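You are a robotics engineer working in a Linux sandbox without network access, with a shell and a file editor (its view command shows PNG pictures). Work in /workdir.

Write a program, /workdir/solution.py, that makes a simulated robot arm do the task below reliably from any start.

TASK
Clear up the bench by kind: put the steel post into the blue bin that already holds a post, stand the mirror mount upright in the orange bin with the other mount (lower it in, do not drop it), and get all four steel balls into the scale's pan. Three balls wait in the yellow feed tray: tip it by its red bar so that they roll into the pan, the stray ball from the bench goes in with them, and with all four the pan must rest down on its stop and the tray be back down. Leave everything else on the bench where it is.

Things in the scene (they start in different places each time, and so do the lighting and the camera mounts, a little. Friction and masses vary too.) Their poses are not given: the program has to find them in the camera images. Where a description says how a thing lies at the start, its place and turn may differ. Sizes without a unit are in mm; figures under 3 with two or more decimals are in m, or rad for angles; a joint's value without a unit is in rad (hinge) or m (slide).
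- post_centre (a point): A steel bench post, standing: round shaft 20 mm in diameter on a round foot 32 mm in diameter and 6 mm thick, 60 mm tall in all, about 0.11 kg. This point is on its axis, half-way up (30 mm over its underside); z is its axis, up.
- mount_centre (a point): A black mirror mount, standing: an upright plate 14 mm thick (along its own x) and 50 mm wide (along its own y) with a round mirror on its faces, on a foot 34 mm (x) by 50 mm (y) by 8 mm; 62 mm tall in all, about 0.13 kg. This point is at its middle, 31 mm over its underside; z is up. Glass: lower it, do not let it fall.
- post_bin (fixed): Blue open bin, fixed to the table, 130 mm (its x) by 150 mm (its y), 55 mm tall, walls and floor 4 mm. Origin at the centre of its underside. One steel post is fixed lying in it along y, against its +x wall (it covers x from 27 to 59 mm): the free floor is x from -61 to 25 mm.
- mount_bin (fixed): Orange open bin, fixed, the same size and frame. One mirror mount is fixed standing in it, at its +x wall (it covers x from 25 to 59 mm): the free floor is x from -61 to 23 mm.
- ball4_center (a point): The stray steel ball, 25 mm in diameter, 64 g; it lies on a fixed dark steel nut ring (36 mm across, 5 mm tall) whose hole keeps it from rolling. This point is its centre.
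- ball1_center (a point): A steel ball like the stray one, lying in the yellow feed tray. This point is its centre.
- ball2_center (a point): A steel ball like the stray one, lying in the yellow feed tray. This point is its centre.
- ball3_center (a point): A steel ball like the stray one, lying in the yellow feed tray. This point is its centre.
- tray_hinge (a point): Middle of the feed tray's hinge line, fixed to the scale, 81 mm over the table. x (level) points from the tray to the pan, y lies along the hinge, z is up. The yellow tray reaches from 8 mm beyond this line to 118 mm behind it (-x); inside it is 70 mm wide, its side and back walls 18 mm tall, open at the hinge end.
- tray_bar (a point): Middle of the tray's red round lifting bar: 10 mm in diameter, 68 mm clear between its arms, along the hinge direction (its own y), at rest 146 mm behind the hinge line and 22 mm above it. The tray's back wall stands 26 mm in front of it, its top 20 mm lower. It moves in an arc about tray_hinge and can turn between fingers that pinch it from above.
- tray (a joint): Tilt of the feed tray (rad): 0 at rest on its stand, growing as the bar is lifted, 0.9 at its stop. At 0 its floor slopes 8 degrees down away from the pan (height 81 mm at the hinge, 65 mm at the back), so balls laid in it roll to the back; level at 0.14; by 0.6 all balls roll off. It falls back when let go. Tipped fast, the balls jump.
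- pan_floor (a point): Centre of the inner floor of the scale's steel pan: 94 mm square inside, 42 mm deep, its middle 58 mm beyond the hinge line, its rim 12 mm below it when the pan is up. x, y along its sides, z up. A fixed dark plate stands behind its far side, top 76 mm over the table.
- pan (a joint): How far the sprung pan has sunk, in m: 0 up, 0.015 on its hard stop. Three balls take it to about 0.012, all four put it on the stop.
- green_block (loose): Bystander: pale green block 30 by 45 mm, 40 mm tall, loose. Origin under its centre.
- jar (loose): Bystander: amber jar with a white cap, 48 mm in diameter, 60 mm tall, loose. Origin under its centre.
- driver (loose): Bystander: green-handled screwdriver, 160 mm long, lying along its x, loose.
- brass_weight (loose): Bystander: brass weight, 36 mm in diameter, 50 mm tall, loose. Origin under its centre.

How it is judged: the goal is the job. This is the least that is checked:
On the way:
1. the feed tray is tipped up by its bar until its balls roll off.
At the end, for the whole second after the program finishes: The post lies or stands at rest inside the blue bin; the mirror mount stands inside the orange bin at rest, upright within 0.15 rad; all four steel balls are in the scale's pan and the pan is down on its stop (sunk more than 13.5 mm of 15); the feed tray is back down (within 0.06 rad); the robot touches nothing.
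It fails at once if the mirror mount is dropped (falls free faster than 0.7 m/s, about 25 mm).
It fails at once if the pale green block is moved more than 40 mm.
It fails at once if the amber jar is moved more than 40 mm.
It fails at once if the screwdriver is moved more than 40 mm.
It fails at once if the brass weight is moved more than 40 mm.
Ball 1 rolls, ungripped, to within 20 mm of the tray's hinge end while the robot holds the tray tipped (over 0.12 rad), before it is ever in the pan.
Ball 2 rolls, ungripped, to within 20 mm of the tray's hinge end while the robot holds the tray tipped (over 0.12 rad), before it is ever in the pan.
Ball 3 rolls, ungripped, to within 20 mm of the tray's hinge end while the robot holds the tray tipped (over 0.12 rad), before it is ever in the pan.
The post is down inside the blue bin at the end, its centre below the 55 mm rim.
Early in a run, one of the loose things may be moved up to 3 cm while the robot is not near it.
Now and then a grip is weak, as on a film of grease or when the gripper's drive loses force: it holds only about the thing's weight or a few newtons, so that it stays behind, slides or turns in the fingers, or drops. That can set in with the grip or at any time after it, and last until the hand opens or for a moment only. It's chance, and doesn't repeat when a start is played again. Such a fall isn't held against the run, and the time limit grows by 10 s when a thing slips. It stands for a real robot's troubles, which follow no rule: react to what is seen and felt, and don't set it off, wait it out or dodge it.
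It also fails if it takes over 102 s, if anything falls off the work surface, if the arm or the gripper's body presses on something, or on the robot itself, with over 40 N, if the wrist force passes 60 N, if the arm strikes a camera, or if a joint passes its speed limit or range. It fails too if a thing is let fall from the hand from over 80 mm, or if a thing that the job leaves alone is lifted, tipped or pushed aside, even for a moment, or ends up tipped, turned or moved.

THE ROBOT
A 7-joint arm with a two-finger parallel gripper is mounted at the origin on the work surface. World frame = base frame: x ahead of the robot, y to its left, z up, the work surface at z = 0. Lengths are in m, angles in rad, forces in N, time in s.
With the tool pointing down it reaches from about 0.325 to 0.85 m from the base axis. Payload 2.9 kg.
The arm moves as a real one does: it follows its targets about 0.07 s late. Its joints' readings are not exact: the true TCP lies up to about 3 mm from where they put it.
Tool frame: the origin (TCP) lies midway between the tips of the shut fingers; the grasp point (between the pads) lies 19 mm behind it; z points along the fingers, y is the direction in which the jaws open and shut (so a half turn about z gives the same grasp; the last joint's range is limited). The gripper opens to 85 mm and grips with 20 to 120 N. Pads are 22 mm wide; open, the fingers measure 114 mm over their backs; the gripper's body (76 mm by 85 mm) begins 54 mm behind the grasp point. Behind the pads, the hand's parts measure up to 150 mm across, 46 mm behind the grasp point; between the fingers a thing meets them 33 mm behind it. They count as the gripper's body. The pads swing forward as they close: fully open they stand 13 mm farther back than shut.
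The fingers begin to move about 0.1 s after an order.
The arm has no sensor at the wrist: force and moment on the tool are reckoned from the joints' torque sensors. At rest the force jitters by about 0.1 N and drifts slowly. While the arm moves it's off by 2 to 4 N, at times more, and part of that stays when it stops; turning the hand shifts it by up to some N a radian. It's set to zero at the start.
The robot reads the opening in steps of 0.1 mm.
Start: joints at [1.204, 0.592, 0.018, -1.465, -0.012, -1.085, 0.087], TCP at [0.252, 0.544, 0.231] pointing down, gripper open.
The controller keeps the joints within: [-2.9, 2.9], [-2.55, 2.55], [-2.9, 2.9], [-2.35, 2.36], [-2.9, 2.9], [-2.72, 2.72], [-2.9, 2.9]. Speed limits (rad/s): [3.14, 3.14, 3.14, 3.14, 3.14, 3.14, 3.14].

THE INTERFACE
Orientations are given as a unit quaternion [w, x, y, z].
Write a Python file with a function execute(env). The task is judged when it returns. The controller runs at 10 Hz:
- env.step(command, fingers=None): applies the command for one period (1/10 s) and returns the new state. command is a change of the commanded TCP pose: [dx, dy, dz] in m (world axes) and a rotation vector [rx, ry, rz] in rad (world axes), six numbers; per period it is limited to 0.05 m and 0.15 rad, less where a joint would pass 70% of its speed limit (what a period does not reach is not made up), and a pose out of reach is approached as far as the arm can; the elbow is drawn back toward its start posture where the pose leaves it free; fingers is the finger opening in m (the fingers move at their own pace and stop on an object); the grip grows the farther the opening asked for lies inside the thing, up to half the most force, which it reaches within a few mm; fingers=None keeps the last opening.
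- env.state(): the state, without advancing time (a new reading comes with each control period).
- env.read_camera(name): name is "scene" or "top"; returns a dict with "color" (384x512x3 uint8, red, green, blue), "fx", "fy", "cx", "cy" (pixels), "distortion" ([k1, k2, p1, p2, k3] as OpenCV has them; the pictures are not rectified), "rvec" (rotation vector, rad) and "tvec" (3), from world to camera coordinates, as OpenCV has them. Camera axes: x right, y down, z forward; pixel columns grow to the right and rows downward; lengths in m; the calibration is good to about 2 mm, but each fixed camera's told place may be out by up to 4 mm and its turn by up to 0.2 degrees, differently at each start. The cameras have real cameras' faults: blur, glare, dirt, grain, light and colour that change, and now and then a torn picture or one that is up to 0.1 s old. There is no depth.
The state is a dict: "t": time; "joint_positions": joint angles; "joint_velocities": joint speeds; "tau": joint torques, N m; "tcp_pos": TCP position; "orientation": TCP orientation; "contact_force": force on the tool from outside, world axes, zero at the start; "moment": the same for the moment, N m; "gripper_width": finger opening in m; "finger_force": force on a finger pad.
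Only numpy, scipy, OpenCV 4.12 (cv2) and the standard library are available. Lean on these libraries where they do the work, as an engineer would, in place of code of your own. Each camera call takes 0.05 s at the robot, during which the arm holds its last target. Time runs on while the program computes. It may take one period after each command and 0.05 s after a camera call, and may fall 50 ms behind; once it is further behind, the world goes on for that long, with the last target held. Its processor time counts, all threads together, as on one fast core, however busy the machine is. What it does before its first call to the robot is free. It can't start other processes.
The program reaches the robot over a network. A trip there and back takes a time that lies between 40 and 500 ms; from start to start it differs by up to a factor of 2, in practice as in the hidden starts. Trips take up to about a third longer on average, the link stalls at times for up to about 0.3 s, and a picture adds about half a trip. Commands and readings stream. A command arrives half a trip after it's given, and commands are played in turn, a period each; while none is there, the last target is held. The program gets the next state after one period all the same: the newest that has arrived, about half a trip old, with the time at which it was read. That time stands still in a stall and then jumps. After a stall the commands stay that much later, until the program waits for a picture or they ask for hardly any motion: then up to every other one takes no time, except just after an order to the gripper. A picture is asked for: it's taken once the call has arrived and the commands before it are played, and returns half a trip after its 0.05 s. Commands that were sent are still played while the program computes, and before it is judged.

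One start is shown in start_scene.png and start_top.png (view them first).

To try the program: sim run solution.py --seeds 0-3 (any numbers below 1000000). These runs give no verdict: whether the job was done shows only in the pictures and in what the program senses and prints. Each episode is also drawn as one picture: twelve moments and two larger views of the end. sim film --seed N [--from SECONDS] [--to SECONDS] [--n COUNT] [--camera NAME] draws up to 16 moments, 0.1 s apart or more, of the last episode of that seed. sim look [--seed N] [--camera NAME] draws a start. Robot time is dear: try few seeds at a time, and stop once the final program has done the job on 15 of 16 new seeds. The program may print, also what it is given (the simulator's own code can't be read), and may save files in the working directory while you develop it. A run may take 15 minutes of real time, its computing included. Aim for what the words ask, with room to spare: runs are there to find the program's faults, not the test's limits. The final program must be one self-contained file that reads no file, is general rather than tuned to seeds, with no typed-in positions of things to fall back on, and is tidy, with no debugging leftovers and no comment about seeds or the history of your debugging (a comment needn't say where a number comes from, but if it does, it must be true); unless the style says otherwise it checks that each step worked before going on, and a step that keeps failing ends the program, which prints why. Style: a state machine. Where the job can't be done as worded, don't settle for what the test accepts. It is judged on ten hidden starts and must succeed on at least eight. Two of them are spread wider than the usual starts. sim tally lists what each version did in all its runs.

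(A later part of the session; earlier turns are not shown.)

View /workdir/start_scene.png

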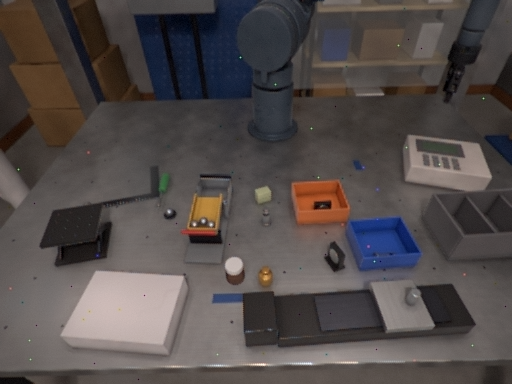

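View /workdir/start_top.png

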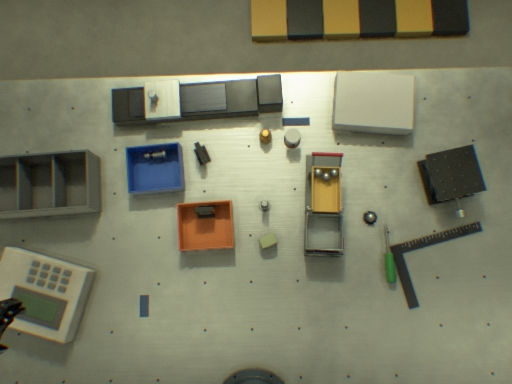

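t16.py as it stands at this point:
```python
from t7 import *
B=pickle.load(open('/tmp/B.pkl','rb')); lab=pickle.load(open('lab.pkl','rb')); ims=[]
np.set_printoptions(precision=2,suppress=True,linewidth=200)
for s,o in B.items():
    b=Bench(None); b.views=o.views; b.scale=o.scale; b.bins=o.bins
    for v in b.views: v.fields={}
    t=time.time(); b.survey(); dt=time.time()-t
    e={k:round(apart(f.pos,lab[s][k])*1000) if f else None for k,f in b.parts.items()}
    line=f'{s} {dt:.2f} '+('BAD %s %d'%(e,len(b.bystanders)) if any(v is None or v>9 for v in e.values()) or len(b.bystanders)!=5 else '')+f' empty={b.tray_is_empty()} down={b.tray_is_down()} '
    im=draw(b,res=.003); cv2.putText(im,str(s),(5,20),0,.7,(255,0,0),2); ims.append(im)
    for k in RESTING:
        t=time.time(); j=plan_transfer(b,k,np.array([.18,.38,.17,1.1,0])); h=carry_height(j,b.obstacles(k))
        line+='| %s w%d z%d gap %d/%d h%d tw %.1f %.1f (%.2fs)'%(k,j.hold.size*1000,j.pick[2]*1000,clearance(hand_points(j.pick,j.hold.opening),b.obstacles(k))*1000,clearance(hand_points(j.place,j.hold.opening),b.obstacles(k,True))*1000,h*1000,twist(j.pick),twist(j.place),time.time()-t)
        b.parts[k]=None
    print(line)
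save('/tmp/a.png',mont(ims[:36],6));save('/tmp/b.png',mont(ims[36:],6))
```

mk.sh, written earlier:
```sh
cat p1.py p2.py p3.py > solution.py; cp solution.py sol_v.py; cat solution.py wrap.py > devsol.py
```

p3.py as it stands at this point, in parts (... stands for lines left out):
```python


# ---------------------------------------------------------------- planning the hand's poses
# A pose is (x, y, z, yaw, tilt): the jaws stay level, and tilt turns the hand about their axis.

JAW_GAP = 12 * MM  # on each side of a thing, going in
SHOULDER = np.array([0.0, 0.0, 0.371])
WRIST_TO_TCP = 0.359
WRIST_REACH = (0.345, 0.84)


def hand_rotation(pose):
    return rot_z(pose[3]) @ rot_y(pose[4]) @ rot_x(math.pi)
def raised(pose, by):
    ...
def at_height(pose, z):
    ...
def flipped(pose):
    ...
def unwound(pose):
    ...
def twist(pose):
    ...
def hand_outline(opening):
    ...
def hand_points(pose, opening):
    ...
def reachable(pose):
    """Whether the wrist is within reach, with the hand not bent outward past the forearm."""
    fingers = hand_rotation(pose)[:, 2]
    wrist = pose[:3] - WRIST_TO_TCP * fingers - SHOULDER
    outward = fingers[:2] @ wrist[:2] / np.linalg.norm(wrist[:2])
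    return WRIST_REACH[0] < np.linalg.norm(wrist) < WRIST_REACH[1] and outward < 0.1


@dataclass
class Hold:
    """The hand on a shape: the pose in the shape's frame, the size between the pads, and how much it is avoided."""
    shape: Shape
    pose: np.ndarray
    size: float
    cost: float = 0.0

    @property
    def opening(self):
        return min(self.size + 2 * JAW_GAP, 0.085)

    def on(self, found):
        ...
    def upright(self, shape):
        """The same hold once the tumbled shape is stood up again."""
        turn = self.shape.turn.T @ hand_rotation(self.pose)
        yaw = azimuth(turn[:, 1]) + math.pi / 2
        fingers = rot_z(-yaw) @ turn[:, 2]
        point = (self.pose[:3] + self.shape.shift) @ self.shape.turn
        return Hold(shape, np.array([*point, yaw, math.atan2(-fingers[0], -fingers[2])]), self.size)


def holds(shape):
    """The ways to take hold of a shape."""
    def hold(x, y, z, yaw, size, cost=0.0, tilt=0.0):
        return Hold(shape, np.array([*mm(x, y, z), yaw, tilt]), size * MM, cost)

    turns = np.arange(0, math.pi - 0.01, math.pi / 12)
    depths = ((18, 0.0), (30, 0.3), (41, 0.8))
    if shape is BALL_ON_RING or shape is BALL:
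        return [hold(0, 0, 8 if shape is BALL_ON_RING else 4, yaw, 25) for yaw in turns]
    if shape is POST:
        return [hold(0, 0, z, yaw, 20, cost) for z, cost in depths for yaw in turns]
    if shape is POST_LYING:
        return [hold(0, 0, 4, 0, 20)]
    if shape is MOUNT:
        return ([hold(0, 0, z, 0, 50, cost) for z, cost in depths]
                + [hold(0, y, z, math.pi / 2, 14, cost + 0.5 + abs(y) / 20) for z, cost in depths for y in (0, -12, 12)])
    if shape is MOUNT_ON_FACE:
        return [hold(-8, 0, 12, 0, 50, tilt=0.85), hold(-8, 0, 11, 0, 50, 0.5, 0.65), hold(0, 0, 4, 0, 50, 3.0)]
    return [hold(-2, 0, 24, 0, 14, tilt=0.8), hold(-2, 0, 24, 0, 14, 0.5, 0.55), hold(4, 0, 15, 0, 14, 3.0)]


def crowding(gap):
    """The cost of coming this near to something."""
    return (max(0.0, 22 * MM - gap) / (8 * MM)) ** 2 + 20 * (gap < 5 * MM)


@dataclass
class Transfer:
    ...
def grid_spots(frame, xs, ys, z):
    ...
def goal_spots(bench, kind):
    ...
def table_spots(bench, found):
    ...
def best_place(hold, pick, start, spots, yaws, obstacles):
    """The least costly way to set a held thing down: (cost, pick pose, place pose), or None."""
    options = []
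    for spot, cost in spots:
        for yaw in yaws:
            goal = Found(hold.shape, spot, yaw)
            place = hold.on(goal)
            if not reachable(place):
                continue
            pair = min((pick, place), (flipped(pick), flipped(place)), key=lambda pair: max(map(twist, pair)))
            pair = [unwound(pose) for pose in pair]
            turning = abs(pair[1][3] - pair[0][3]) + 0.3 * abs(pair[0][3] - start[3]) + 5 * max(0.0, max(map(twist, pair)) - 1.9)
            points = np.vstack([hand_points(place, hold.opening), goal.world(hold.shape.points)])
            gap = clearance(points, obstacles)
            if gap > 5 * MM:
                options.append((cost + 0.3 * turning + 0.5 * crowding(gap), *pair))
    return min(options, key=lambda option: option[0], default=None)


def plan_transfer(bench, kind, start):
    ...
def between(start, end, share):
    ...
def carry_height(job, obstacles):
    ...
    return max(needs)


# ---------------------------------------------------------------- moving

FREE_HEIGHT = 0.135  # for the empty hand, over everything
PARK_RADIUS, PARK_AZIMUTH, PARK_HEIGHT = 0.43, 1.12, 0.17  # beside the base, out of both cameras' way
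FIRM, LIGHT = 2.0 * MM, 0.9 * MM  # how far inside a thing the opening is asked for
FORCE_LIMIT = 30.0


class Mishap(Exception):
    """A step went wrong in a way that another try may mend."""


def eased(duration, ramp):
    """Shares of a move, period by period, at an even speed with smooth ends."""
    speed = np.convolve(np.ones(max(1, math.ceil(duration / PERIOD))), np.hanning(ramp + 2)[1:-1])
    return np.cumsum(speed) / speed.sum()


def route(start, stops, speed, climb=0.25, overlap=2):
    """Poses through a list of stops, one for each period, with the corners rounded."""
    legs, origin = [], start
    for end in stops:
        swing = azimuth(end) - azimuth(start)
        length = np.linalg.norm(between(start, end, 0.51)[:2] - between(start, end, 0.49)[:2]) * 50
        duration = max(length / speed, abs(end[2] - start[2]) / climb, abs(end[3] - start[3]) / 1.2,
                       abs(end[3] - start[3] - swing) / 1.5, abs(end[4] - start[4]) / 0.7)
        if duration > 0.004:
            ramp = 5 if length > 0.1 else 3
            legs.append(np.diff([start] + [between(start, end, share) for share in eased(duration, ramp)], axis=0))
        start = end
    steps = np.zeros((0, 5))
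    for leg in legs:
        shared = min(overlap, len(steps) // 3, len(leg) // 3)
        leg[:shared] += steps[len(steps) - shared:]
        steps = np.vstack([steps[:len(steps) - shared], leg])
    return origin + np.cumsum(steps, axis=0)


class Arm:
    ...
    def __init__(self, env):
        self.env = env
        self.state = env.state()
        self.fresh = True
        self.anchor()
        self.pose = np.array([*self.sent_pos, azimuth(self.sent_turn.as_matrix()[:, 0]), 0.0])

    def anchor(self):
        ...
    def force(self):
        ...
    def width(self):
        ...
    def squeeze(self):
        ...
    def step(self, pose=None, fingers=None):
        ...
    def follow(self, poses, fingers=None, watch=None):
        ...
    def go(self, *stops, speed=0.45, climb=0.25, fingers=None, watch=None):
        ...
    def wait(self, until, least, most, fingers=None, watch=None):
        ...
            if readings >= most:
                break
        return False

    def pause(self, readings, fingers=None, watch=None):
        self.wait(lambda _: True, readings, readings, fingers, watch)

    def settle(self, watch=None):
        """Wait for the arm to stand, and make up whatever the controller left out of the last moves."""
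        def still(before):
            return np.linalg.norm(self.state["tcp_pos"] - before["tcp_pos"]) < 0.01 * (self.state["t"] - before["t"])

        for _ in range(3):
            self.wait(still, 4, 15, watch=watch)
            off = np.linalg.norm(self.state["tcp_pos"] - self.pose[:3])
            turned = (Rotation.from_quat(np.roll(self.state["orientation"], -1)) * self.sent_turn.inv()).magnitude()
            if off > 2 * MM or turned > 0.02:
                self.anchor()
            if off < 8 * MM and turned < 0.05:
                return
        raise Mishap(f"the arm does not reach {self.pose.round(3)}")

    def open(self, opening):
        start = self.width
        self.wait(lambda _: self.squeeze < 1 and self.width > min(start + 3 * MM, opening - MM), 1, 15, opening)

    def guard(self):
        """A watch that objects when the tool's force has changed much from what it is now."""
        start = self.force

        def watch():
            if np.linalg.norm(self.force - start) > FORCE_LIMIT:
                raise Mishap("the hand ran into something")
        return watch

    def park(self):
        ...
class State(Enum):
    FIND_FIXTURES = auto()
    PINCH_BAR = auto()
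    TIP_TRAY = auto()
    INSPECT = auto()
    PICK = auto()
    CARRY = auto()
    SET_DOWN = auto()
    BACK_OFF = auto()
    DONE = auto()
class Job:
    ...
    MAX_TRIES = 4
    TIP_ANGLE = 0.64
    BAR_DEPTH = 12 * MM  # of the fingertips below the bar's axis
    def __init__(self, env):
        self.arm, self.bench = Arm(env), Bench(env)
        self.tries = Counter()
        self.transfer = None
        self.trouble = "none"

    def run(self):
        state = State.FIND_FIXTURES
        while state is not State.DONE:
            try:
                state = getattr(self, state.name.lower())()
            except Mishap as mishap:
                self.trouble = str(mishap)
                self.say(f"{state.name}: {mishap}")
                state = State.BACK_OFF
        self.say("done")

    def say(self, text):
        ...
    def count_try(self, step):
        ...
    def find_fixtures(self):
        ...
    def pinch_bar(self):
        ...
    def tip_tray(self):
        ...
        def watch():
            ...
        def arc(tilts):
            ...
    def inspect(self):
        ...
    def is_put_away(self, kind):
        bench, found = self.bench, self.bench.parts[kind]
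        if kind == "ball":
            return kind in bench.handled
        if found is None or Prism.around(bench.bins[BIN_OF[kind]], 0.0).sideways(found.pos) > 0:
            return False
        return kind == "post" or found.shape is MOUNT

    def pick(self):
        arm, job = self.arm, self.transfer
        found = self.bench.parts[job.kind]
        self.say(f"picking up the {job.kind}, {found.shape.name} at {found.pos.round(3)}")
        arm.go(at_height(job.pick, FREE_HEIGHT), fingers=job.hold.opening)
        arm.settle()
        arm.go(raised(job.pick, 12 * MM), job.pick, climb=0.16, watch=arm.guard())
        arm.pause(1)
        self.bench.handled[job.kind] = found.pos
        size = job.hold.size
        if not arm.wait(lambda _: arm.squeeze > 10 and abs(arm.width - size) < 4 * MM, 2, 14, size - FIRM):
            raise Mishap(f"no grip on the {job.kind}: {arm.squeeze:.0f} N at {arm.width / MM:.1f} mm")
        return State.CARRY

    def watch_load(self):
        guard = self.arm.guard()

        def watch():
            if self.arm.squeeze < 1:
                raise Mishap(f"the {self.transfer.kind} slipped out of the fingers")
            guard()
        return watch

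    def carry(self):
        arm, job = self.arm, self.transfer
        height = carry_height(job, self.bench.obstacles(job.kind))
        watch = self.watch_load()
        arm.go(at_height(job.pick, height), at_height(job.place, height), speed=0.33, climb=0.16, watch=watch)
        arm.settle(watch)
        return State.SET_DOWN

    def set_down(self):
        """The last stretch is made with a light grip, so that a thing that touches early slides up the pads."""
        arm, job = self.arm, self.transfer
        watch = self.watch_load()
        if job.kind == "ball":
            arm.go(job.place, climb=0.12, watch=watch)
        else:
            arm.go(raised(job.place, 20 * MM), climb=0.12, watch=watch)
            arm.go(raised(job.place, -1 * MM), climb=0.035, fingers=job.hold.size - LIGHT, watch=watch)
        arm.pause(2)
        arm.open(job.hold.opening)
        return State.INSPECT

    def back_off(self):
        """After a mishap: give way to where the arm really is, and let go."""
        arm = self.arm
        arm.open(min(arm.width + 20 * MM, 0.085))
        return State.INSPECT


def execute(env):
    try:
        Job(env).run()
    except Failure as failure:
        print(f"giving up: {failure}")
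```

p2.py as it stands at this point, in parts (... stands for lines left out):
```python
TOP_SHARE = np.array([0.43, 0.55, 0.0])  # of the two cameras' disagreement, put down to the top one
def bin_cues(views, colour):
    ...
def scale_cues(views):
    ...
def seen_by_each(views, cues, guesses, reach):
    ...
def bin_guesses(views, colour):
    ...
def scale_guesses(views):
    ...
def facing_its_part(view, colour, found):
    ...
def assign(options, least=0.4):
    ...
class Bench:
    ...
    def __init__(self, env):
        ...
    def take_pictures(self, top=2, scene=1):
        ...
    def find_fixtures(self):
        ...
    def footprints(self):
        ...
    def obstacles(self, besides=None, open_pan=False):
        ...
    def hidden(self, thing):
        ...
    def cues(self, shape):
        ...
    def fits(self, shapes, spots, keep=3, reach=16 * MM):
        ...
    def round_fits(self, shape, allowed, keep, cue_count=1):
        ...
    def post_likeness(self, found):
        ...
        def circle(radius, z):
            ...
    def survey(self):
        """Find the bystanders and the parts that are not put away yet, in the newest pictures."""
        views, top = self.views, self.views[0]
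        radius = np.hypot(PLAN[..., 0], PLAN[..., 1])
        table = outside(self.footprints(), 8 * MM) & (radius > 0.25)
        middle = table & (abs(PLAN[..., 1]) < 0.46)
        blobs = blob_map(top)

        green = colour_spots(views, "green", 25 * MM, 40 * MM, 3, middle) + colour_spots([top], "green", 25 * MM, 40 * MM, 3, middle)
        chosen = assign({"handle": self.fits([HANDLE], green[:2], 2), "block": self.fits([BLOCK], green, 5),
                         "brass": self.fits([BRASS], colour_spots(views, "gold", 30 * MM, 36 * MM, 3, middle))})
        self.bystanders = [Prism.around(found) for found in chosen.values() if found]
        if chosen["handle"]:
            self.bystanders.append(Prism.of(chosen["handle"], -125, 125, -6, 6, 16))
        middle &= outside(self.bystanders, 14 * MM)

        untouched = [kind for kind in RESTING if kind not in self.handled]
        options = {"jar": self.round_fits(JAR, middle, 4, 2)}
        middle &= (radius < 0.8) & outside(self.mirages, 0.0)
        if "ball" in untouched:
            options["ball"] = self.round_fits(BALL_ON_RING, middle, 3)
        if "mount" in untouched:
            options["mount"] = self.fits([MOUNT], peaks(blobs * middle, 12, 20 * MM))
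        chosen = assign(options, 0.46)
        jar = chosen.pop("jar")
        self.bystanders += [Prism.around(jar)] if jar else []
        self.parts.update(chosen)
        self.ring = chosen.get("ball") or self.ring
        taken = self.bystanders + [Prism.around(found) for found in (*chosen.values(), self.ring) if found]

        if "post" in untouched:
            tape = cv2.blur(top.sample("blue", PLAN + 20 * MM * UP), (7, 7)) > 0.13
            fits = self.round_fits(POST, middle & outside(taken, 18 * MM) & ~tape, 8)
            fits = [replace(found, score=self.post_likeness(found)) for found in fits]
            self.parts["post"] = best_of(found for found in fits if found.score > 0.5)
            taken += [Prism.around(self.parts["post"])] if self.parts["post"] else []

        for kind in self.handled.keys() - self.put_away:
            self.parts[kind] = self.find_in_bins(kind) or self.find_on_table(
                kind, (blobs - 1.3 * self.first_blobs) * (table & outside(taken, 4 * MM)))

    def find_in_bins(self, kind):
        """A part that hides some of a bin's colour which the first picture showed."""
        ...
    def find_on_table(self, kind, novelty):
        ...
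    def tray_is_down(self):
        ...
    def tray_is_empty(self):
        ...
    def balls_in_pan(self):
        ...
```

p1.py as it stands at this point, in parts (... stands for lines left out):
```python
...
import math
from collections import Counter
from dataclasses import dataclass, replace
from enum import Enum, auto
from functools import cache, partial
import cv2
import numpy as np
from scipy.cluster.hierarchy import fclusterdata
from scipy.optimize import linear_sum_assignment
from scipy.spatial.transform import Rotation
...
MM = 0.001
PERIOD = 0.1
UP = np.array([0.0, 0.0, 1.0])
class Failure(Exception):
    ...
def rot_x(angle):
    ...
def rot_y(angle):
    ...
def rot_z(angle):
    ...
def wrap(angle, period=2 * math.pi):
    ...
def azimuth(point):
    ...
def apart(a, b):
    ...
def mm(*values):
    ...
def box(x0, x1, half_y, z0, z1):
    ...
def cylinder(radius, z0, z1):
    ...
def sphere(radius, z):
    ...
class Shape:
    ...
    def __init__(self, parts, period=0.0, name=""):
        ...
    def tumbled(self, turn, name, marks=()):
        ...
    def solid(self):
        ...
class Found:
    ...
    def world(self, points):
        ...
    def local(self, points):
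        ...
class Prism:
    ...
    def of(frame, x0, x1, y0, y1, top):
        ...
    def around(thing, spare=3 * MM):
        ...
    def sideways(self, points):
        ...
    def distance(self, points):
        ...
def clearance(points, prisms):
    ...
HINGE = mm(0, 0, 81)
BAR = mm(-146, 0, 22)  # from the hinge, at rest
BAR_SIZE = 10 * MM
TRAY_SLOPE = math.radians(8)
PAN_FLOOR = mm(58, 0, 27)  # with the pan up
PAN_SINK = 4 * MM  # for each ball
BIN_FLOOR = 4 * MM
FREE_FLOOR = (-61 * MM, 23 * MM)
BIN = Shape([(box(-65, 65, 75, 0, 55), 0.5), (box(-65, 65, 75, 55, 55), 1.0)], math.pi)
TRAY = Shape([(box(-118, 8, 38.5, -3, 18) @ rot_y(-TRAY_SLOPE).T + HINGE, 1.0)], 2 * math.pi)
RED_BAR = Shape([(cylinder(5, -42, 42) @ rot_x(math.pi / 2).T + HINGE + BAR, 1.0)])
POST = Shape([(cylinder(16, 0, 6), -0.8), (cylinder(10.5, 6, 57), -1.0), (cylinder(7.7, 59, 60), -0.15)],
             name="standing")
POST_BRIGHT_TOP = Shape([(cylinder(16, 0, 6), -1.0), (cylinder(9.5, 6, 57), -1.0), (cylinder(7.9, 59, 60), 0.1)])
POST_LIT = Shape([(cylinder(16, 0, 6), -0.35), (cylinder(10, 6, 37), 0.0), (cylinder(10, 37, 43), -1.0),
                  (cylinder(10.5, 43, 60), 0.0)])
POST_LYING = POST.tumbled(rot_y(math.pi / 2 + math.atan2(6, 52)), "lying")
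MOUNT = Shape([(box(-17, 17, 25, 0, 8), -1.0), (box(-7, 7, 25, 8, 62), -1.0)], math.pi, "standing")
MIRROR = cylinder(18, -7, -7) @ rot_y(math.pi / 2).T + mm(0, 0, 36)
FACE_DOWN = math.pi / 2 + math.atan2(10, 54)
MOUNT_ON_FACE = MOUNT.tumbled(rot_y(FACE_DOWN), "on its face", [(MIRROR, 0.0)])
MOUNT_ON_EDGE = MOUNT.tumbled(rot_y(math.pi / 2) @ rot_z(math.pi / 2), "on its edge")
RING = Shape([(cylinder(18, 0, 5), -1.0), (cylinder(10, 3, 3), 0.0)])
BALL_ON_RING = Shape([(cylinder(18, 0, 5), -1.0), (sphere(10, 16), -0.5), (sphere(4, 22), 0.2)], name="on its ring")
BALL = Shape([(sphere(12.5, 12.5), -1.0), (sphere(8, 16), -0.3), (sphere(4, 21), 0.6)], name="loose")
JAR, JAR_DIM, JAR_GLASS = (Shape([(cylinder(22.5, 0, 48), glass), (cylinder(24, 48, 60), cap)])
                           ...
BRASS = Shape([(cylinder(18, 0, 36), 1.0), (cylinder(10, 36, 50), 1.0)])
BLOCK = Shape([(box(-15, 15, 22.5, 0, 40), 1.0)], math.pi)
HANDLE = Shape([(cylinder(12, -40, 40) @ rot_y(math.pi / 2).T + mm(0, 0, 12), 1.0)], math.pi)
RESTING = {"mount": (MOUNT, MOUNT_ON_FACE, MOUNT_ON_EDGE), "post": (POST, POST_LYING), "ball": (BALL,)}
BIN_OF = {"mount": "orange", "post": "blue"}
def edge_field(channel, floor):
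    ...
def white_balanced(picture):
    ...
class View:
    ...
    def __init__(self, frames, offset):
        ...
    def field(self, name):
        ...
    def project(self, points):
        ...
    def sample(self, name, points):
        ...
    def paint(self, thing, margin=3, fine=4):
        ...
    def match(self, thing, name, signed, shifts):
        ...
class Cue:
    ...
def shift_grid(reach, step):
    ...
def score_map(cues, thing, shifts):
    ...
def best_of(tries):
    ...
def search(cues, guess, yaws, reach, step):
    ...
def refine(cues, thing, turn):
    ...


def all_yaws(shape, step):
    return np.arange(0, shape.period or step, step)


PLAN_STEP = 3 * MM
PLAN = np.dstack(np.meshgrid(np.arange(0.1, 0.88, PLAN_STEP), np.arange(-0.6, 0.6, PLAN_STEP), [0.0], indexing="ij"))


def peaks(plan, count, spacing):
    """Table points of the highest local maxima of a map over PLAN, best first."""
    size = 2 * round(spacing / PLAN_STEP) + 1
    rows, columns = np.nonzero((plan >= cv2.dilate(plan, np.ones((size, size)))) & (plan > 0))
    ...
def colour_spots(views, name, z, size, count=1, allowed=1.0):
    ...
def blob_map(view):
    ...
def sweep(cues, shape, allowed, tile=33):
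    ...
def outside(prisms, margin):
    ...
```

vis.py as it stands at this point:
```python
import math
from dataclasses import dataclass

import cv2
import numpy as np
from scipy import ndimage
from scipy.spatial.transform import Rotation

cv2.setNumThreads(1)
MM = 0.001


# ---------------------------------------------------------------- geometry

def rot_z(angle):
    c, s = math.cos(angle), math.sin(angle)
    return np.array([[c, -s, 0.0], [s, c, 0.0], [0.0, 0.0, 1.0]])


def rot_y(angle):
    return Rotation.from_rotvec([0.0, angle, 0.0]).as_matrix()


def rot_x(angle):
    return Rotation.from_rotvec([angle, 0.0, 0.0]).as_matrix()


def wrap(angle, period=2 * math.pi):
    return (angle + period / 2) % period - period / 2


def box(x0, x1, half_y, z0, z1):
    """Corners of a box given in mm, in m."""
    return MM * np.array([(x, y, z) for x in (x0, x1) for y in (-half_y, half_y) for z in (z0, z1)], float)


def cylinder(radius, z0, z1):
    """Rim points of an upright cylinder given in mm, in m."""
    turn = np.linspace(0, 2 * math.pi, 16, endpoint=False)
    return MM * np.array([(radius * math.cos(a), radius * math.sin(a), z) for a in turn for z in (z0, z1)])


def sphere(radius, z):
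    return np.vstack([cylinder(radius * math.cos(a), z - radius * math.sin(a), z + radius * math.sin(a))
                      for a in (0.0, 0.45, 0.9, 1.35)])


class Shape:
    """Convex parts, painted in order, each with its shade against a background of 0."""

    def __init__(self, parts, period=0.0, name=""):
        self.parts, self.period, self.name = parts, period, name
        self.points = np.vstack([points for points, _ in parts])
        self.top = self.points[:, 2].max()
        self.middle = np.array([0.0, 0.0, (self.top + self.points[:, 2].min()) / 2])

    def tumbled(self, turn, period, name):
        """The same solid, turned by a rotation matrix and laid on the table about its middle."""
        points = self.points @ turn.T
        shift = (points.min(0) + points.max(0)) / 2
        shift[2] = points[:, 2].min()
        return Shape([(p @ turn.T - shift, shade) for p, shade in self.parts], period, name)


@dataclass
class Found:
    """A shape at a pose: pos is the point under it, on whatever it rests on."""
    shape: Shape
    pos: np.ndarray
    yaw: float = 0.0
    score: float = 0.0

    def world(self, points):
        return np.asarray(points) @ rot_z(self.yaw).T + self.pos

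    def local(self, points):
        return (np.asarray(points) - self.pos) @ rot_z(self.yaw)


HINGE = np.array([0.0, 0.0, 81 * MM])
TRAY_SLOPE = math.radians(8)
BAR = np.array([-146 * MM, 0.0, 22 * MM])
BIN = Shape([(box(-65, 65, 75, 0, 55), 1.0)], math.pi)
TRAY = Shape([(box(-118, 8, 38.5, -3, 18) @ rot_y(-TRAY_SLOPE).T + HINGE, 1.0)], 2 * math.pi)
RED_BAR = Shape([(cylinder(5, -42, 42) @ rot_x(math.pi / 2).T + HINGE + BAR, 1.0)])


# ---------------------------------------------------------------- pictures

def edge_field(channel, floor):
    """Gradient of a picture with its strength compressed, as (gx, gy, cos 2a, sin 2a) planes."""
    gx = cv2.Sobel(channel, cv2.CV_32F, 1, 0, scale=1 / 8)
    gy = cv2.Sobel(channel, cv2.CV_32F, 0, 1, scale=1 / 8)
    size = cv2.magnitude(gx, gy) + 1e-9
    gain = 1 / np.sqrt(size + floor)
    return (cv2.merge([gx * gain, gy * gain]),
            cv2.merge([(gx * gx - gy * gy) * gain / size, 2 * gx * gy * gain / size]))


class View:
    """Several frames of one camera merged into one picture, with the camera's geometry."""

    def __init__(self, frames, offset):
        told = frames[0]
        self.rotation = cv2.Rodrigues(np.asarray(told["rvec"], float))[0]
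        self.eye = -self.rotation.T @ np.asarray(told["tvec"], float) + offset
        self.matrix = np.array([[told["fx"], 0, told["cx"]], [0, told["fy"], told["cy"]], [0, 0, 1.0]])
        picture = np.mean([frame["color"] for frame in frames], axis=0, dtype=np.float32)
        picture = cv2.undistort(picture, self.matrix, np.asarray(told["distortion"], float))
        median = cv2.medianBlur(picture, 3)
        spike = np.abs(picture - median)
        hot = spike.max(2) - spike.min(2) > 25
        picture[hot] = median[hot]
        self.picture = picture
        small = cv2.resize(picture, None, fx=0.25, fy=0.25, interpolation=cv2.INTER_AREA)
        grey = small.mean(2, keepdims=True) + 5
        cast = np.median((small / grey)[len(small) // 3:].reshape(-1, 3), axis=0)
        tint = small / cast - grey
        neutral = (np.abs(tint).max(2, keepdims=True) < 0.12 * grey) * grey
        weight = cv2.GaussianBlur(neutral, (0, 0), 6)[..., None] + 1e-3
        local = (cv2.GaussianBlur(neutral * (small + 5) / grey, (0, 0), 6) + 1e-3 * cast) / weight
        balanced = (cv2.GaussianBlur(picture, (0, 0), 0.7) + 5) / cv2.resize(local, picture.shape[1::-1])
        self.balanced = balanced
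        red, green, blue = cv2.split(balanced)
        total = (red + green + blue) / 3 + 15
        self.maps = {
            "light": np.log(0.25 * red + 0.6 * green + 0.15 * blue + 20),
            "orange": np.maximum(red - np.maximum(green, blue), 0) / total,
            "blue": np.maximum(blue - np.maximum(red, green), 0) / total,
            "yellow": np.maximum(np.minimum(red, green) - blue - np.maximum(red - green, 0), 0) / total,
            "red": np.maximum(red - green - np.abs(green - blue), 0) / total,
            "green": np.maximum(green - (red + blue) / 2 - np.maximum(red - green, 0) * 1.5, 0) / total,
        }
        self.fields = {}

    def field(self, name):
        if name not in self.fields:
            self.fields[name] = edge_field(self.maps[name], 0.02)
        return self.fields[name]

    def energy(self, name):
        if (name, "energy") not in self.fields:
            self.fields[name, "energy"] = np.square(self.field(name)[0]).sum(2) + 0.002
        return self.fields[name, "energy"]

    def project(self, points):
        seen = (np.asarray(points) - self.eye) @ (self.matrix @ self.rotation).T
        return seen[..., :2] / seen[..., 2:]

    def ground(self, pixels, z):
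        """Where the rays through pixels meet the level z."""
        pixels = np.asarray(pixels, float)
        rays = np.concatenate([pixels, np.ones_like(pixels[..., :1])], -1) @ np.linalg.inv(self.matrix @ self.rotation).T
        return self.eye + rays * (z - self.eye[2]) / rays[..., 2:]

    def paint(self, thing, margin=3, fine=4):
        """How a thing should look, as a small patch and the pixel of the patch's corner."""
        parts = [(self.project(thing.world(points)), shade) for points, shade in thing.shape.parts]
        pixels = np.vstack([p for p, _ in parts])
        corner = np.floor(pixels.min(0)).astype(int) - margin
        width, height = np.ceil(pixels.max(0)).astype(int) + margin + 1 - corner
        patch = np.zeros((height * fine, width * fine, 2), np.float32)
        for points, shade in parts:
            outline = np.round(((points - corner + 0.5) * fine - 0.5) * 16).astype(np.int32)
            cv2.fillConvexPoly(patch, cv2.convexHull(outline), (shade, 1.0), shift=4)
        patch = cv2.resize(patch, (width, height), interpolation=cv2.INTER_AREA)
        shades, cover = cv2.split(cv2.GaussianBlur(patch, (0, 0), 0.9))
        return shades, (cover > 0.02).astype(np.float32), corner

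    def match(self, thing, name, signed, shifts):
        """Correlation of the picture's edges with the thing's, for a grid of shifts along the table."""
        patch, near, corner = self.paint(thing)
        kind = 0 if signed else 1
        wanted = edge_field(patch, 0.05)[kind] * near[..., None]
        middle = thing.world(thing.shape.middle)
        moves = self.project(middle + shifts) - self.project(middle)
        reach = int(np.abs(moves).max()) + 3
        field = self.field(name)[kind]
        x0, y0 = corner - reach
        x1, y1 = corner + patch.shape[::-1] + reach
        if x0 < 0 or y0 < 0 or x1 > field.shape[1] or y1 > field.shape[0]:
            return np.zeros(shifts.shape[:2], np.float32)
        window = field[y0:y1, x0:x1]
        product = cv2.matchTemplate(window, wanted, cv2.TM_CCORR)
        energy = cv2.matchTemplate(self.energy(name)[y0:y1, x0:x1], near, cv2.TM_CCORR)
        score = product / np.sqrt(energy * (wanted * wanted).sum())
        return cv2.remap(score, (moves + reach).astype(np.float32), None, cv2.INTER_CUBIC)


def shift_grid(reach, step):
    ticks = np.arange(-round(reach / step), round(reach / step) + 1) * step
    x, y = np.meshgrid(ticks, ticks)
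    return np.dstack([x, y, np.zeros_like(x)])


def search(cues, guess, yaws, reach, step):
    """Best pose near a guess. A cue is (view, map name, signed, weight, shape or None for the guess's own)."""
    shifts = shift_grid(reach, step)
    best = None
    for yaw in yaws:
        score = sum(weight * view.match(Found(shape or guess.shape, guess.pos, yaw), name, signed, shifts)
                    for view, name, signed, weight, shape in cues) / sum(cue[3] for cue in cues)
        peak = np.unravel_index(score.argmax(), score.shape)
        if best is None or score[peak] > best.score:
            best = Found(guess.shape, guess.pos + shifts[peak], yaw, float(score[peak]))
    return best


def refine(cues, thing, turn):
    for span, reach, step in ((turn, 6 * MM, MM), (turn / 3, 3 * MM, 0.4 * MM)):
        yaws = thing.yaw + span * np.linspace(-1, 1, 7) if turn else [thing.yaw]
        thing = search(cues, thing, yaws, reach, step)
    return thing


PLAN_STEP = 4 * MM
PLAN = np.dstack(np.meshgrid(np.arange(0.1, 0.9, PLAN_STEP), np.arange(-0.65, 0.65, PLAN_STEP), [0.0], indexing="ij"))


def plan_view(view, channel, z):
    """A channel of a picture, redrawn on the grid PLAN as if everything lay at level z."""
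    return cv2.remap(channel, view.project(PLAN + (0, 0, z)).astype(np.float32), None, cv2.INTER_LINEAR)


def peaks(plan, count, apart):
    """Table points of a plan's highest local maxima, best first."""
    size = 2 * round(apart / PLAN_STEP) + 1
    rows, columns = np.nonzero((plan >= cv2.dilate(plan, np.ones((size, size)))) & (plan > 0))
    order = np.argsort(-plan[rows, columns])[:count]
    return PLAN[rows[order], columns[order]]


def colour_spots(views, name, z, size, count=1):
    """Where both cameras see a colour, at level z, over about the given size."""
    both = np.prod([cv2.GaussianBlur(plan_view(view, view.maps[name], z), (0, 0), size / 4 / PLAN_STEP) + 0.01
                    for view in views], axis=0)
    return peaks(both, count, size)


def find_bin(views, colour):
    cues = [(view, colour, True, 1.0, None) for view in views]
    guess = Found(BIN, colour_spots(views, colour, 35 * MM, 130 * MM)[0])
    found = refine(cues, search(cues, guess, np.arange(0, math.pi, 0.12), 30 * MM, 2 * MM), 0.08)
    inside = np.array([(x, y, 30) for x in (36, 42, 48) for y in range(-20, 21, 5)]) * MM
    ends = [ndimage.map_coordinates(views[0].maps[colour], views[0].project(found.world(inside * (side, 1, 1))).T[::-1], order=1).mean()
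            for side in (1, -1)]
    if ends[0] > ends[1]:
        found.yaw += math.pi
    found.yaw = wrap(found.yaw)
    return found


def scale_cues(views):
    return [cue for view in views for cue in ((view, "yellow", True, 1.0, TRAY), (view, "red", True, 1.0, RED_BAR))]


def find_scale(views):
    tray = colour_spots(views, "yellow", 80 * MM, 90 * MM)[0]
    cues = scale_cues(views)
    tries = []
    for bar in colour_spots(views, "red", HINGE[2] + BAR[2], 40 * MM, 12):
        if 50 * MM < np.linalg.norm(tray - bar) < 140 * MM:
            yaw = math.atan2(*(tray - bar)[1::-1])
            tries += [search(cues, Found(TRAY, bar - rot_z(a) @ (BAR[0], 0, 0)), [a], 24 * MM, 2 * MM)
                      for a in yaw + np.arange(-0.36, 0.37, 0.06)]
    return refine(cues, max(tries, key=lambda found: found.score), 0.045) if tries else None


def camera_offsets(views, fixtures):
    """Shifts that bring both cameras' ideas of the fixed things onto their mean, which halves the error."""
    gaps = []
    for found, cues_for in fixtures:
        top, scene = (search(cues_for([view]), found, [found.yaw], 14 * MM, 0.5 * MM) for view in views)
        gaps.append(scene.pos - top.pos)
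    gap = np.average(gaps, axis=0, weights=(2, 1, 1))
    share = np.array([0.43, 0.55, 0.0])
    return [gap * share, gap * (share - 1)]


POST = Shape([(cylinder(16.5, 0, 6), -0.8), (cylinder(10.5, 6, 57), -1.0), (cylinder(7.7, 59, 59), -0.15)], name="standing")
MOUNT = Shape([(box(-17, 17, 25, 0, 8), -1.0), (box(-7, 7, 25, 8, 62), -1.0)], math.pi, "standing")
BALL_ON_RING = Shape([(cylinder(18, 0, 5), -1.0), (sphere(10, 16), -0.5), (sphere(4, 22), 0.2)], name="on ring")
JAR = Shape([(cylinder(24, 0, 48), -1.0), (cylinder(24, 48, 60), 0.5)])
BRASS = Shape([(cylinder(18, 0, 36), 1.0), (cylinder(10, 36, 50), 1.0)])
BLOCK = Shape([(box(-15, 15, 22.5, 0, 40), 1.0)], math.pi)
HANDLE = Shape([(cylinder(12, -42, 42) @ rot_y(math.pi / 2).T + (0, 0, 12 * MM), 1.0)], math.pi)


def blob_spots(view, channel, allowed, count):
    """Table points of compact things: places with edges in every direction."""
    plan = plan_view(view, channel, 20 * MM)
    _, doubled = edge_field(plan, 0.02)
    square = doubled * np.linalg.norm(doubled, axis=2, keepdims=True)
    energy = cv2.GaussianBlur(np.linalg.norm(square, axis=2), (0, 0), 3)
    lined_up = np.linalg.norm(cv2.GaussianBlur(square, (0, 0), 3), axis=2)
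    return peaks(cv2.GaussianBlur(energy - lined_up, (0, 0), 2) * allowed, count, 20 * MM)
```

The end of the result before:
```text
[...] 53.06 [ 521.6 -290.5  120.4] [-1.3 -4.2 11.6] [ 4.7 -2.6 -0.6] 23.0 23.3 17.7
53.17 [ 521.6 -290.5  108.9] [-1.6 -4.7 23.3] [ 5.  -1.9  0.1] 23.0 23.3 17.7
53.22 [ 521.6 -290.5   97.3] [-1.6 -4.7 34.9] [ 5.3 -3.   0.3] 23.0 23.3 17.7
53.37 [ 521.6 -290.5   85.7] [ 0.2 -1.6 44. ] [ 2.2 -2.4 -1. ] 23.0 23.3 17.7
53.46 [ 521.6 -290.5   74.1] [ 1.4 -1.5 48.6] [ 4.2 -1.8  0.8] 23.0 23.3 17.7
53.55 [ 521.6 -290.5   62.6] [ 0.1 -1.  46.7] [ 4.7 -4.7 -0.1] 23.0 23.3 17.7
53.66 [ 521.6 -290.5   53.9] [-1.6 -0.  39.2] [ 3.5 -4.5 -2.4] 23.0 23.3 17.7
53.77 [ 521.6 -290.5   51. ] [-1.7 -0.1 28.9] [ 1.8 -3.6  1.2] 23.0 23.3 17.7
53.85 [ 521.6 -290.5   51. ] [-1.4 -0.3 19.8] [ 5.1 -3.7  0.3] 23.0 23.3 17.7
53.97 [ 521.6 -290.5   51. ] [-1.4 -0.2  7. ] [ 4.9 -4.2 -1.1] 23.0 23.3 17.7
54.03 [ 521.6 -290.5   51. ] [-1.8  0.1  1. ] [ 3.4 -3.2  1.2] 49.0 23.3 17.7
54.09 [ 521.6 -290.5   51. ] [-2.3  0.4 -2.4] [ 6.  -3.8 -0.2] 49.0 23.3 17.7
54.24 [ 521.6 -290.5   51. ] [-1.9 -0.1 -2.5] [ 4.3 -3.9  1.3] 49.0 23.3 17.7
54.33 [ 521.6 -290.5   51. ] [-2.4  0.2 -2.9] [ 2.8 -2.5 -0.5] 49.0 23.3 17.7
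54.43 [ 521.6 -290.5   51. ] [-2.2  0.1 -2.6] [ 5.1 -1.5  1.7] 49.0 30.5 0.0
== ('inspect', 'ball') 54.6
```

```bash
cd /workdir; cat solution.py > exp2.py; cat >> exp2.py <<'E'


def execute(env):
    np.set_printoptions(precision=1,suppress=True)
    j=Job(env); arm=j.arm; print(arm.state['t'],arm.state['tcp_pos']*1000,arm.state['orientation']*1000); arm.anchor=lambda:None
    j.find_fixtures(); j.bench.take_pictures(); j.bench.survey()
    for kind in ('mount','post'):
        t=plan_transfer(j.bench,kind,arm.pose); p=at_height(t.pick,.036); size=t.hold.size
        arm.go(at_height(arm.pose,.135),at_height(p,.135),fingers=t.hold.opening); arm.pause(4); dev=[]
        arm.go(p,climb=.09,watch=lambda:dev.append(np.round((arm.state['tcp_pos']-p[:3])[:2]*1000).tolist())); print(dev)
        for sq in (.6,1.0,1.4):
            arm.pause(3,size+4*MM); f0=arm.force
            for w in (2,1,0,-sq): arm.step(fingers=size+w*MM)
            arm.pause(6); print(kind,size,sq,'%.1f %.1f'%(arm.width*1000,arm.squeeze),(arm.state['tcp_pos']-arm.pose[:3])*1000); F=[]
            w=lambda:F.append(round(float((arm.force-f0)[2])))
            arm.go(raised(arm.pose,-.006),climb=.03,watch=w); arm.pause(7,watch=w); print(F,arm.squeeze)
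            if max(F)>36: break
        arm.open(t.hold.opening)
    arm.go(at_height(arm.pose,.135))
E
sim run exp2.py --seeds 1-2
```

```text
seed 1: stopped at 13.86 s: the force at the wrist passed 60 N (13.86 s, 1.73 s of it while the program computed)
  peaks (forces smoothed over 0.04 s; joint_speed as a share of its limit): {'wrist_N': 60.49, 'joint_speed': 0.28}
  printed:
    0.0 [249.9 541.9 228.9] [  1.2 842.5 538.7  -3.1]
    [[2.0, 2.0], [1.0, 1.0], [2.0, 1.0], [5.0, 2.0], [7.0, 3.0], [4.0, 3.0], [3.0, 3.0], [3.0, 3.0], [3.0, 3.0], [3.0, 2.0], [2.0, 2.0], [2.0, 2.0], [2.0, 2.0]]
    mount 0.05 0.6 49.8 17.0 [3.8 1.9 3.1]
    [-2, -2, -1, 21, 29, 34, 32, 28, 25, 22, 19] 20.354252457618713
    mount 0.05 1.0 49.5 29.7 [2.1 2.5 2.7]
    [-17, -17, -10, 17, 20, 19, 26, 25, 25, 22, 22] 37.65766739845276
    mount 0.05 1.4 49.4 43.9 [2.1 2.3 2. ]
seed 2: ran (28.4 s, 1.77 s of it while the program computed)
  peaks (forces smoothed over 0.04 s; joint_speed as a share of its limit): {'wrist_N': 39.36, 'joint_speed': 0.39}
  printed:
    0.0 [249.9 541.9 228.9] [  1.2 842.5 538.8  -3.1]
    [[2.0, 2.0], [1.0, 1.0], [1.0, 1.0], [-0.0, 2.0], [2.0, 2.0], [4.0, 3.0], [7.0, 3.0], [6.0, 3.0], [4.0, 3.0], [3.0, 3.0], [3.0, 3.0], [3.0, 3.0], [2.0, 2.0]]
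    mount 0.05 0.6 49.4 0.0 [3.7 2.3 2.5]
    [0, 0, 0, 1, 1, 2, 2, 3, 2, 3, 3] 0.0
    mount 0.05 1.0 49.0 0.0 [3.3 2.4 2.4]
    [0, 1, 1, 1, 0, 2, 3, 2, 3, 1, 1] 0.0
    mount 0.05 1.4 48.6 0.0 [3.2 2.6 2.9]
    [0, -1, -1, 0, -1, 0, 1, 0, 1, 1, 1] 0.0
    [[4.0, 6.0], [3.0, 5.0], [1.0, 4.0], [1.0, 3.0], [3.0, 4.0], [5.0, 4.0], [3.0, 3.0], [2.0, 3.0], [2.0, 3.0], [2.0, 3.0], [2.0, 3.0], [2.0, 3.0], [2.0, 3.0]]
    post 0.02 0.6 19.6 7.3 [2.3 2.5 2.3]
    [-4, -4, -4, 4, 8, 9, 9, 10, 9, 11, 12] 9.417369067668915
    post 0.02 1.0 19.4 15.4 [2.5 2.6 2.5]
    [-11, -11, -8, 3, 7, 10, 12, 13, 13, 10, 12] 17.920435667037964
    post 0.02 1.4 19.1 25.7 [3.5 2.8 3.9]
    [-2, -1, 1, 4, 5, -3, 9, 10, 12, 12, 13] 30.79911321401596
seed 1 drawn, picture: /workdir/pics/film_69_1.png
seed 2 drawn, picture: /workdir/pics/film_69_2.png
2 run
```

```bash
cd /workdir; python3 - <<'E'
s=open('p3.py').read()
def rep(a,b,n=1):
    global s
    assert a in s,a
    s=s.replace(a,b) if n==0 else s.replace(a,b,n)
rep('''JAW_GAP = 12 * MM  # on each side of a thing, going in
''','''JAW_GAPS = ((13 * MM, 0.0), (9 * MM, 1.0))  # on each side of a thing going in, and what that costs
''')
rep('''    cost: float = 0.0

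    @property
    def opening(self):
        return min(self.size + 2 * JAW_GAP, 0.085)
''','''    opening: float
    cost: float
''')
rep("return Hold(shape, np.array([*point, yaw, math.atan2(-fingers[0], -fingers[2])]), self.size)","return replace(self, shape=shape, pose=np.array([*point, yaw, math.atan2(-fingers[0], -fingers[2])]))")
a=s.index('def holds('); b=s.index('def crowding')
s=s[:a]+'''def holds(shape):
    """The ways to take hold of a shape."""
    turns = np.arange(12) * math.pi / 12
    depths = ((18, 0.0), (30, 0.3), (41, 0.8))
    if shape is BALL_ON_RING or shape is BALL:
        ways = [(0, 0, 9 if shape is BALL_ON_RING else 5, yaw, 0, 25, 0) for yaw in turns]
    elif shape is POST:
        ways = [(0, 0, z, yaw, 0, 20, cost) for z, cost in depths for yaw in turns]
    elif shape is POST_LYING:
        ways = [(0, 0, 5, 0, 0, 20, 0)]
    elif shape is MOUNT:
        ways = [(0, 0, z, 0, 0, 50, cost) for z, cost in depths]
        ways += [(0, y, z, math.pi / 2, 0, 14, cost + 0.5 + abs(y) / 20) for z, cost in depths for y in (0, -12, 12)]
    elif shape is MOUNT_ON_FACE:
        ways = [(-8, 0, 13, 0, 0.85, 50, 0), (-8, 0, 12, 0, 0.65, 50, 0.5), (0, 0, 5, 0, 0, 50, 3)]
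    else:
        ways = [(-2, 0, 24, 0, 0.8, 14, 0), (-2, 0, 24, 0, 0.55, 14, 0.5), (4, 0, 15, 0, 0, 14, 3)]
    return [Hold(shape, np.array([*mm(x, y, z), yaw, tilt]), size * MM, size * MM + 2 * gap, cost + tight)
            for x, y, z, yaw, tilt, size, cost in ways for gap, tight in JAW_GAPS]


'''+s[b:]
rep("points = np.vstack([hand_points(place, hold.opening)","points = np.vstack([hand_points(place, hold.size + RELEASE)")
rep("SHOULDER = ","RELEASE = 14 * MM  # how much the fingers open to let go\nSHOULDER = ")
rep('''FIRM, LIGHT = 2.0 * MM, 0.9 * MM  # how far inside a thing the opening is asked for
FORCE_LIMIT = 30.0
''','''START_TCP = np.array([0.252, 0.544, 0.231])
BUMP_FORCE = 30.0
# How far inside a thing the opening is asked for, for about 16 N on the pads. That holds ten times the weight,
# and lets a thing that touches down early slide in the fingers well below the wrist's force limit.
BITE = {"bar": 0.9 * MM, "mount": 0.6 * MM, "post": 1.05 * MM, "ball": 2.0 * MM}
''')
rep("FORCE_LIMIT","BUMP_FORCE",0)
rep('''        self.anchor()
        self.pose =''','''        self.anchor()
        if np.linalg.norm(self.sent_pos - START_TCP) < 6 * MM:
            self.sent_pos = START_TCP
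        self.pose =''')
a=s.index('    def settle('); b=s.index('    def open(')
s=s[:a]+'''    def settle(self, watch=None):
        """Wait for the arm to arrive, and make up whatever the controller left out of the last moves."""
        def arrived(_):
            turned = Rotation.from_quat(np.roll(self.state["orientation"], -1)) * self.sent_turn.inv()
            return np.linalg.norm(self.state["tcp_pos"] - self.pose[:3]) < 4.5 * MM and turned.magnitude() < 0.03

        for _ in range(3):
            if self.wait(arrived, 2, 14, watch=watch):
                return
            self.anchor()
        raise Mishap(f"the arm does not reach {self.pose.round(3)}")

    def grip(self, size, bite):
        """Close on a thing, the last stretch slowly, as a fast close locks in a high force."""
        self.pause(2, size + 4 * MM)
        for opening in (size + 2 * MM, size + MM, size):
            self.step(fingers=opening)
        for extra in (0.0, 0.4 * MM, 0.9 * MM):
            if self.wait(lambda _: self.squeeze > 9, 3, 7, size - bite - extra):
                return abs(self.width - size) < 4 * MM
        return False

'''+s[b:]
rep("LIGHT","BITE[\"bar\"]",0)
rep('''        self.transfer = None
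''','''        self.transfer, self.lift = None, 0.0
        self.guard = None
''')
a=s.index('    def pick(self)'); b=s.index('def execute')
s=s[:a]+'''    def pick(self):
        arm, job = self.arm, self.transfer
        found = self.bench.parts[job.kind]
        self.say(f"picking up the {job.kind}, {found.shape.name} at {found.pos.round(3)}")
        arm.go(at_height(job.pick, FREE_HEIGHT), fingers=job.hold.opening)
        arm.settle()
        self.guard = arm.guard()
        near = min(FREE_HEIGHT, found.pos[2] + found.shape.high[2] + 45 * MM)
        arm.go(at_height(job.pick, near), job.pick, climb=[0.16, 0.09], watch=self.guard)
        arm.pause(1, watch=self.guard)
        self.bench.handled[job.kind] = found.pos
        self.lift = carry_height(job, self.bench.obstacles(job.kind))
        for _ in range(2):
            if arm.grip(job.hold.size, BITE[job.kind]):
                return State.CARRY
            felt = f"{arm.squeeze:.1f} N at {arm.width / MM:.1f} mm"
            if arm.squeeze < 0.1:
                break
            self.say(f"poor grip on the {job.kind} ({felt}); gripping again")
            arm.open(job.hold.opening)
            arm.go(raised(arm.pose, 2 * MM * (arm.pose[2] < 12 * MM)))
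        arm.open(job.hold.opening)
        raise Mishap(f"no grip on the {job.kind} ({felt})")

    def watch_load(self):
        if self.arm.squeeze < 0.1:
            raise Mishap(f"the {self.transfer.kind} slipped out of the fingers")

    def carry(self):
        arm, job = self.arm, self.transfer

        def watch():
            self.watch_load()
            if arm.state["tcp_pos"][2] > job.pick[2] + 5 * MM:
                self.guard()

        arm.go(at_height(arm.pose, self.lift), at_height(job.place, self.lift), speed=0.33, climb=[0.16, 0.16], watch=watch)
        arm.settle(watch)
        return State.SET_DOWN

    def set_down(self):
        """Lower the thing to within a hair of the floor; if it has slid and touches early, it slides back."""
        arm, job = self.arm, self.transfer
        arm.go(raised(job.place, 14 * MM), raised(job.place, MM), climb=[0.09, 0.035], watch=self.watch_load)
        arm.pause(2)
        arm.open(job.hold.size + RELEASE)
        return State.INSPECT

    def back_off(self):
        """After a mishap: keep a thing that is still held and go higher with it; else let go and look again."""
        arm = self.arm
        arm.pause(1)
        if self.failed is State.CARRY and arm.squeeze > 0.1:
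            self.count_try(f"carrying the {self.transfer.kind}")
            arm.anchor()
            arm.pose = np.array([*arm.sent_pos, *arm.pose[3:]])
            self.lift += 30 * MM
            arm.go(at_height(arm.pose, self.lift))
            arm.pause(4)
            return State.CARRY
        if self.failed is not State.PICK:
            arm.open(arm.width + RELEASE)
        return State.INSPECT


'''+s[b:]
rep("            arm.anchor()\n            arm.pose = np.array([*arm.sent_pos, *arm.pose[3:]])\n","            arm.pose = np.array([*arm.state[\"tcp_pos\"], *arm.pose[3:]])\n")
rep("                self.trouble = str(mishap)\n","                self.failed, self.trouble = state, str(mishap)\n")
rep('''        self.trouble = "none"''','''        self.failed, self.trouble = None, "none"''')
rep('''def route(start, stops, speed, climb=0.25, overlap=2):''','''def route(start, stops, speed, climbs, overlap=2):''')
rep("    for end in stops:\n","    for end, climb in zip(stops, np.broadcast_to(climbs, len(stops))):\n")
open('p3.py','w').write(s)

s=open('p2.py').read()
rep('''        options = {"jar": self.round_fits(JAR, middle, 4, 2)}
''','''        jars, options = self.round_fits(JAR, middle, 4, 2), {}
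''')
a=s.index('        chosen = assign(options, 0.46)'); b=s.index('        for kind in self.handled.keys()')
s=s[:a]+'''        chosen = assign(options, 0.46)
        self.parts.update(chosen)
        self.ring = chosen.get("ball") or self.ring
        taken = self.bystanders + [Prism.around(found) for found in (*chosen.values(), self.ring) if found]

        options = {"jar": [jar for jar in jars if all(prism.sideways(jar.pos) > 12 * MM for prism in taken)]}
        if "post" in untouched:
            tape = cv2.blur(top.sample("blue", PLAN + 20 * MM * UP), (7, 7)) > 0.13
            fits = self.round_fits(POST, middle & outside(taken, 18 * MM) & ~tape, 8)
            options["post"] = [replace(found, score=self.post_likeness(found)) for found in fits]
        chosen = assign(options, 0.48)
        taken += [Prism.around(found) for found in chosen.values() if found]
        jar = chosen.pop("jar")
        self.bystanders += [Prism.around(jar)] if jar else []
        self.parts.update(chosen)

'''+s[b:]
open('p2.py','w').write(s)
s=open('p1.py').read()
rep("np.arange(0.1, 0.88, PLAN_STEP)","np.arange(0.1, 0.9, PLAN_STEP)")
open('p1.py','w').write(s)
E
sh mk.sh; python3 t16.py | grep -E "BAD|gap ([0-9]|1[0-2])/"; sim run devsol.py --seeds 1-4
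```

```text
12 0.95  empty=False down=True | mount w50 z18 gap 26/17 h108 tw 0.3 0.6 (0.02s)| post w20 z18 gap 42/25 h142 tw 0.1 0.4 (0.03s)| ball w25 z9 gap 11/6 h102 tw 1.4 0.1 (0.03s)
16 0.98  empty=False down=True | mount w50 z18 gap 36/17 h142 tw 1.3 0.3 (0.02s)| post w20 z18 gap 22/25 h97 tw 1.3 0.5 (0.03s)| ball w25 z9 gap 8/6 h109 tw 1.4 0.1 (0.03s)
27 0.99 BAD {'mount': 8, 'post': 724, 'ball': 7} 5 empty=False down=True | mount w50 z18 gap 22/17 h108 tw 1.2 0.7 (0.02s)| post w20 z18 gap 50/25 h97 tw 0.1 0.6 (0.03s)| ball w25 z9 gap 25/6 h133 tw 0.6 0.3 (0.03s)
40 0.92  empty=False down=True | mount w50 z18 gap 42/17 h108 tw 1.4 0.7 (0.02s)| post w20 z18 gap 27/25 h97 tw 0.3 0.5 (0.03s)| ball w25 z9 gap 7/7 h109 tw 1.6 0.5 (0.03s)
45 1.02  empty=False down=True | mount w14 z30 gap 23/30 h109 tw 1.6 0.2 (0.02s)| post w20 z18 gap 28/25 h97 tw 1.0 0.2 (0.03s)| ball w25 z9 gap 12/6 h109 tw 1.7 0.3 (0.03s)
seed 1: ran (55.31 s, 4.3 s of it while the program computed)
  peaks (forces smoothed over 0.04 s; joint_speed as a share of its limit): {'wrist_N': 26.91, 'joint_speed': 0.42}
  printed:
     14.1 s  tipped the tray
     16.3 s  picking up the mount, standing at [0.473 0.014 0.   ]
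     28.8 s  picking up the post, standing at [0.519 0.062 0.   ]
     40.7 s  picking up the ball, on its ring at [ 0.535 -0.076  0.   ]
     52.5 s  done
    /workdir/runs/r227430739.pkl
seed 2: ran (57.19 s, 4.3 s of it while the program computed)
  peaks (forces smoothed over 0.04 s; joint_speed as a share of its limit): {'wrist_N': 23.44, 'joint_speed': 0.41}
  printed:
     13.7 s  tipped the tray
     16.0 s  picking up the mount, standing at [0.439 0.    0.   ]
     30.3 s  picking up the post, standing at [0.551 0.083 0.   ]
     42.8 s  picking up the ball, on its ring at [0.434 0.157 0.   ]
     54.4 s  done
    /workdir/runs/r230208824.pkl
seed 3: ran (56.71 s, 4.34 s of it while the program computed)
  peaks (forces smoothed over 0.04 s; joint_speed as a share of its limit): {'wrist_N': 21.24, 'joint_speed': 0.43}
  printed:
     14.1 s  tipped the tray
     16.3 s  picking up the mount, standing at [0.512 0.046 0.   ]
     28.6 s  picking up the post, standing at [0.518 0.143 0.   ]
     41.5 s  picking up the ball, on its ring at [ 0.496 -0.076  0.   ]
     53.6 s  done
    /workdir/runs/r228574500.pkl
seed 4: ran (58.16 s, 4.32 s of it while the program computed)
  peaks (forces smoothed over 0.04 s; joint_speed as a share of its limit): {'wrist_N': 18.77, 'joint_speed': 0.42}
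  printed:
     14.6 s  tipped the tray
     16.9 s  picking up the mount, standing at [ 0.451 -0.023  0.   ]
     29.6 s  picking up the post, standing at [0.582 0.179 0.   ]
     42.2 s  picking up the ball, on its ring at [ 0.422 -0.307  0.   ]
     55.2 s  done
    /workdir/runs/r231854286.pkl
seed 1 drawn, picture: /workdir/pics/film_73_1.png
seed 2 drawn, picture: /workdir/pics/film_73_2.png
seed 3 drawn, picture: /workdir/pics/film_73_3.png
seed 4 drawn, picture: /workdir/pics/film_73_4.png
4 run
```

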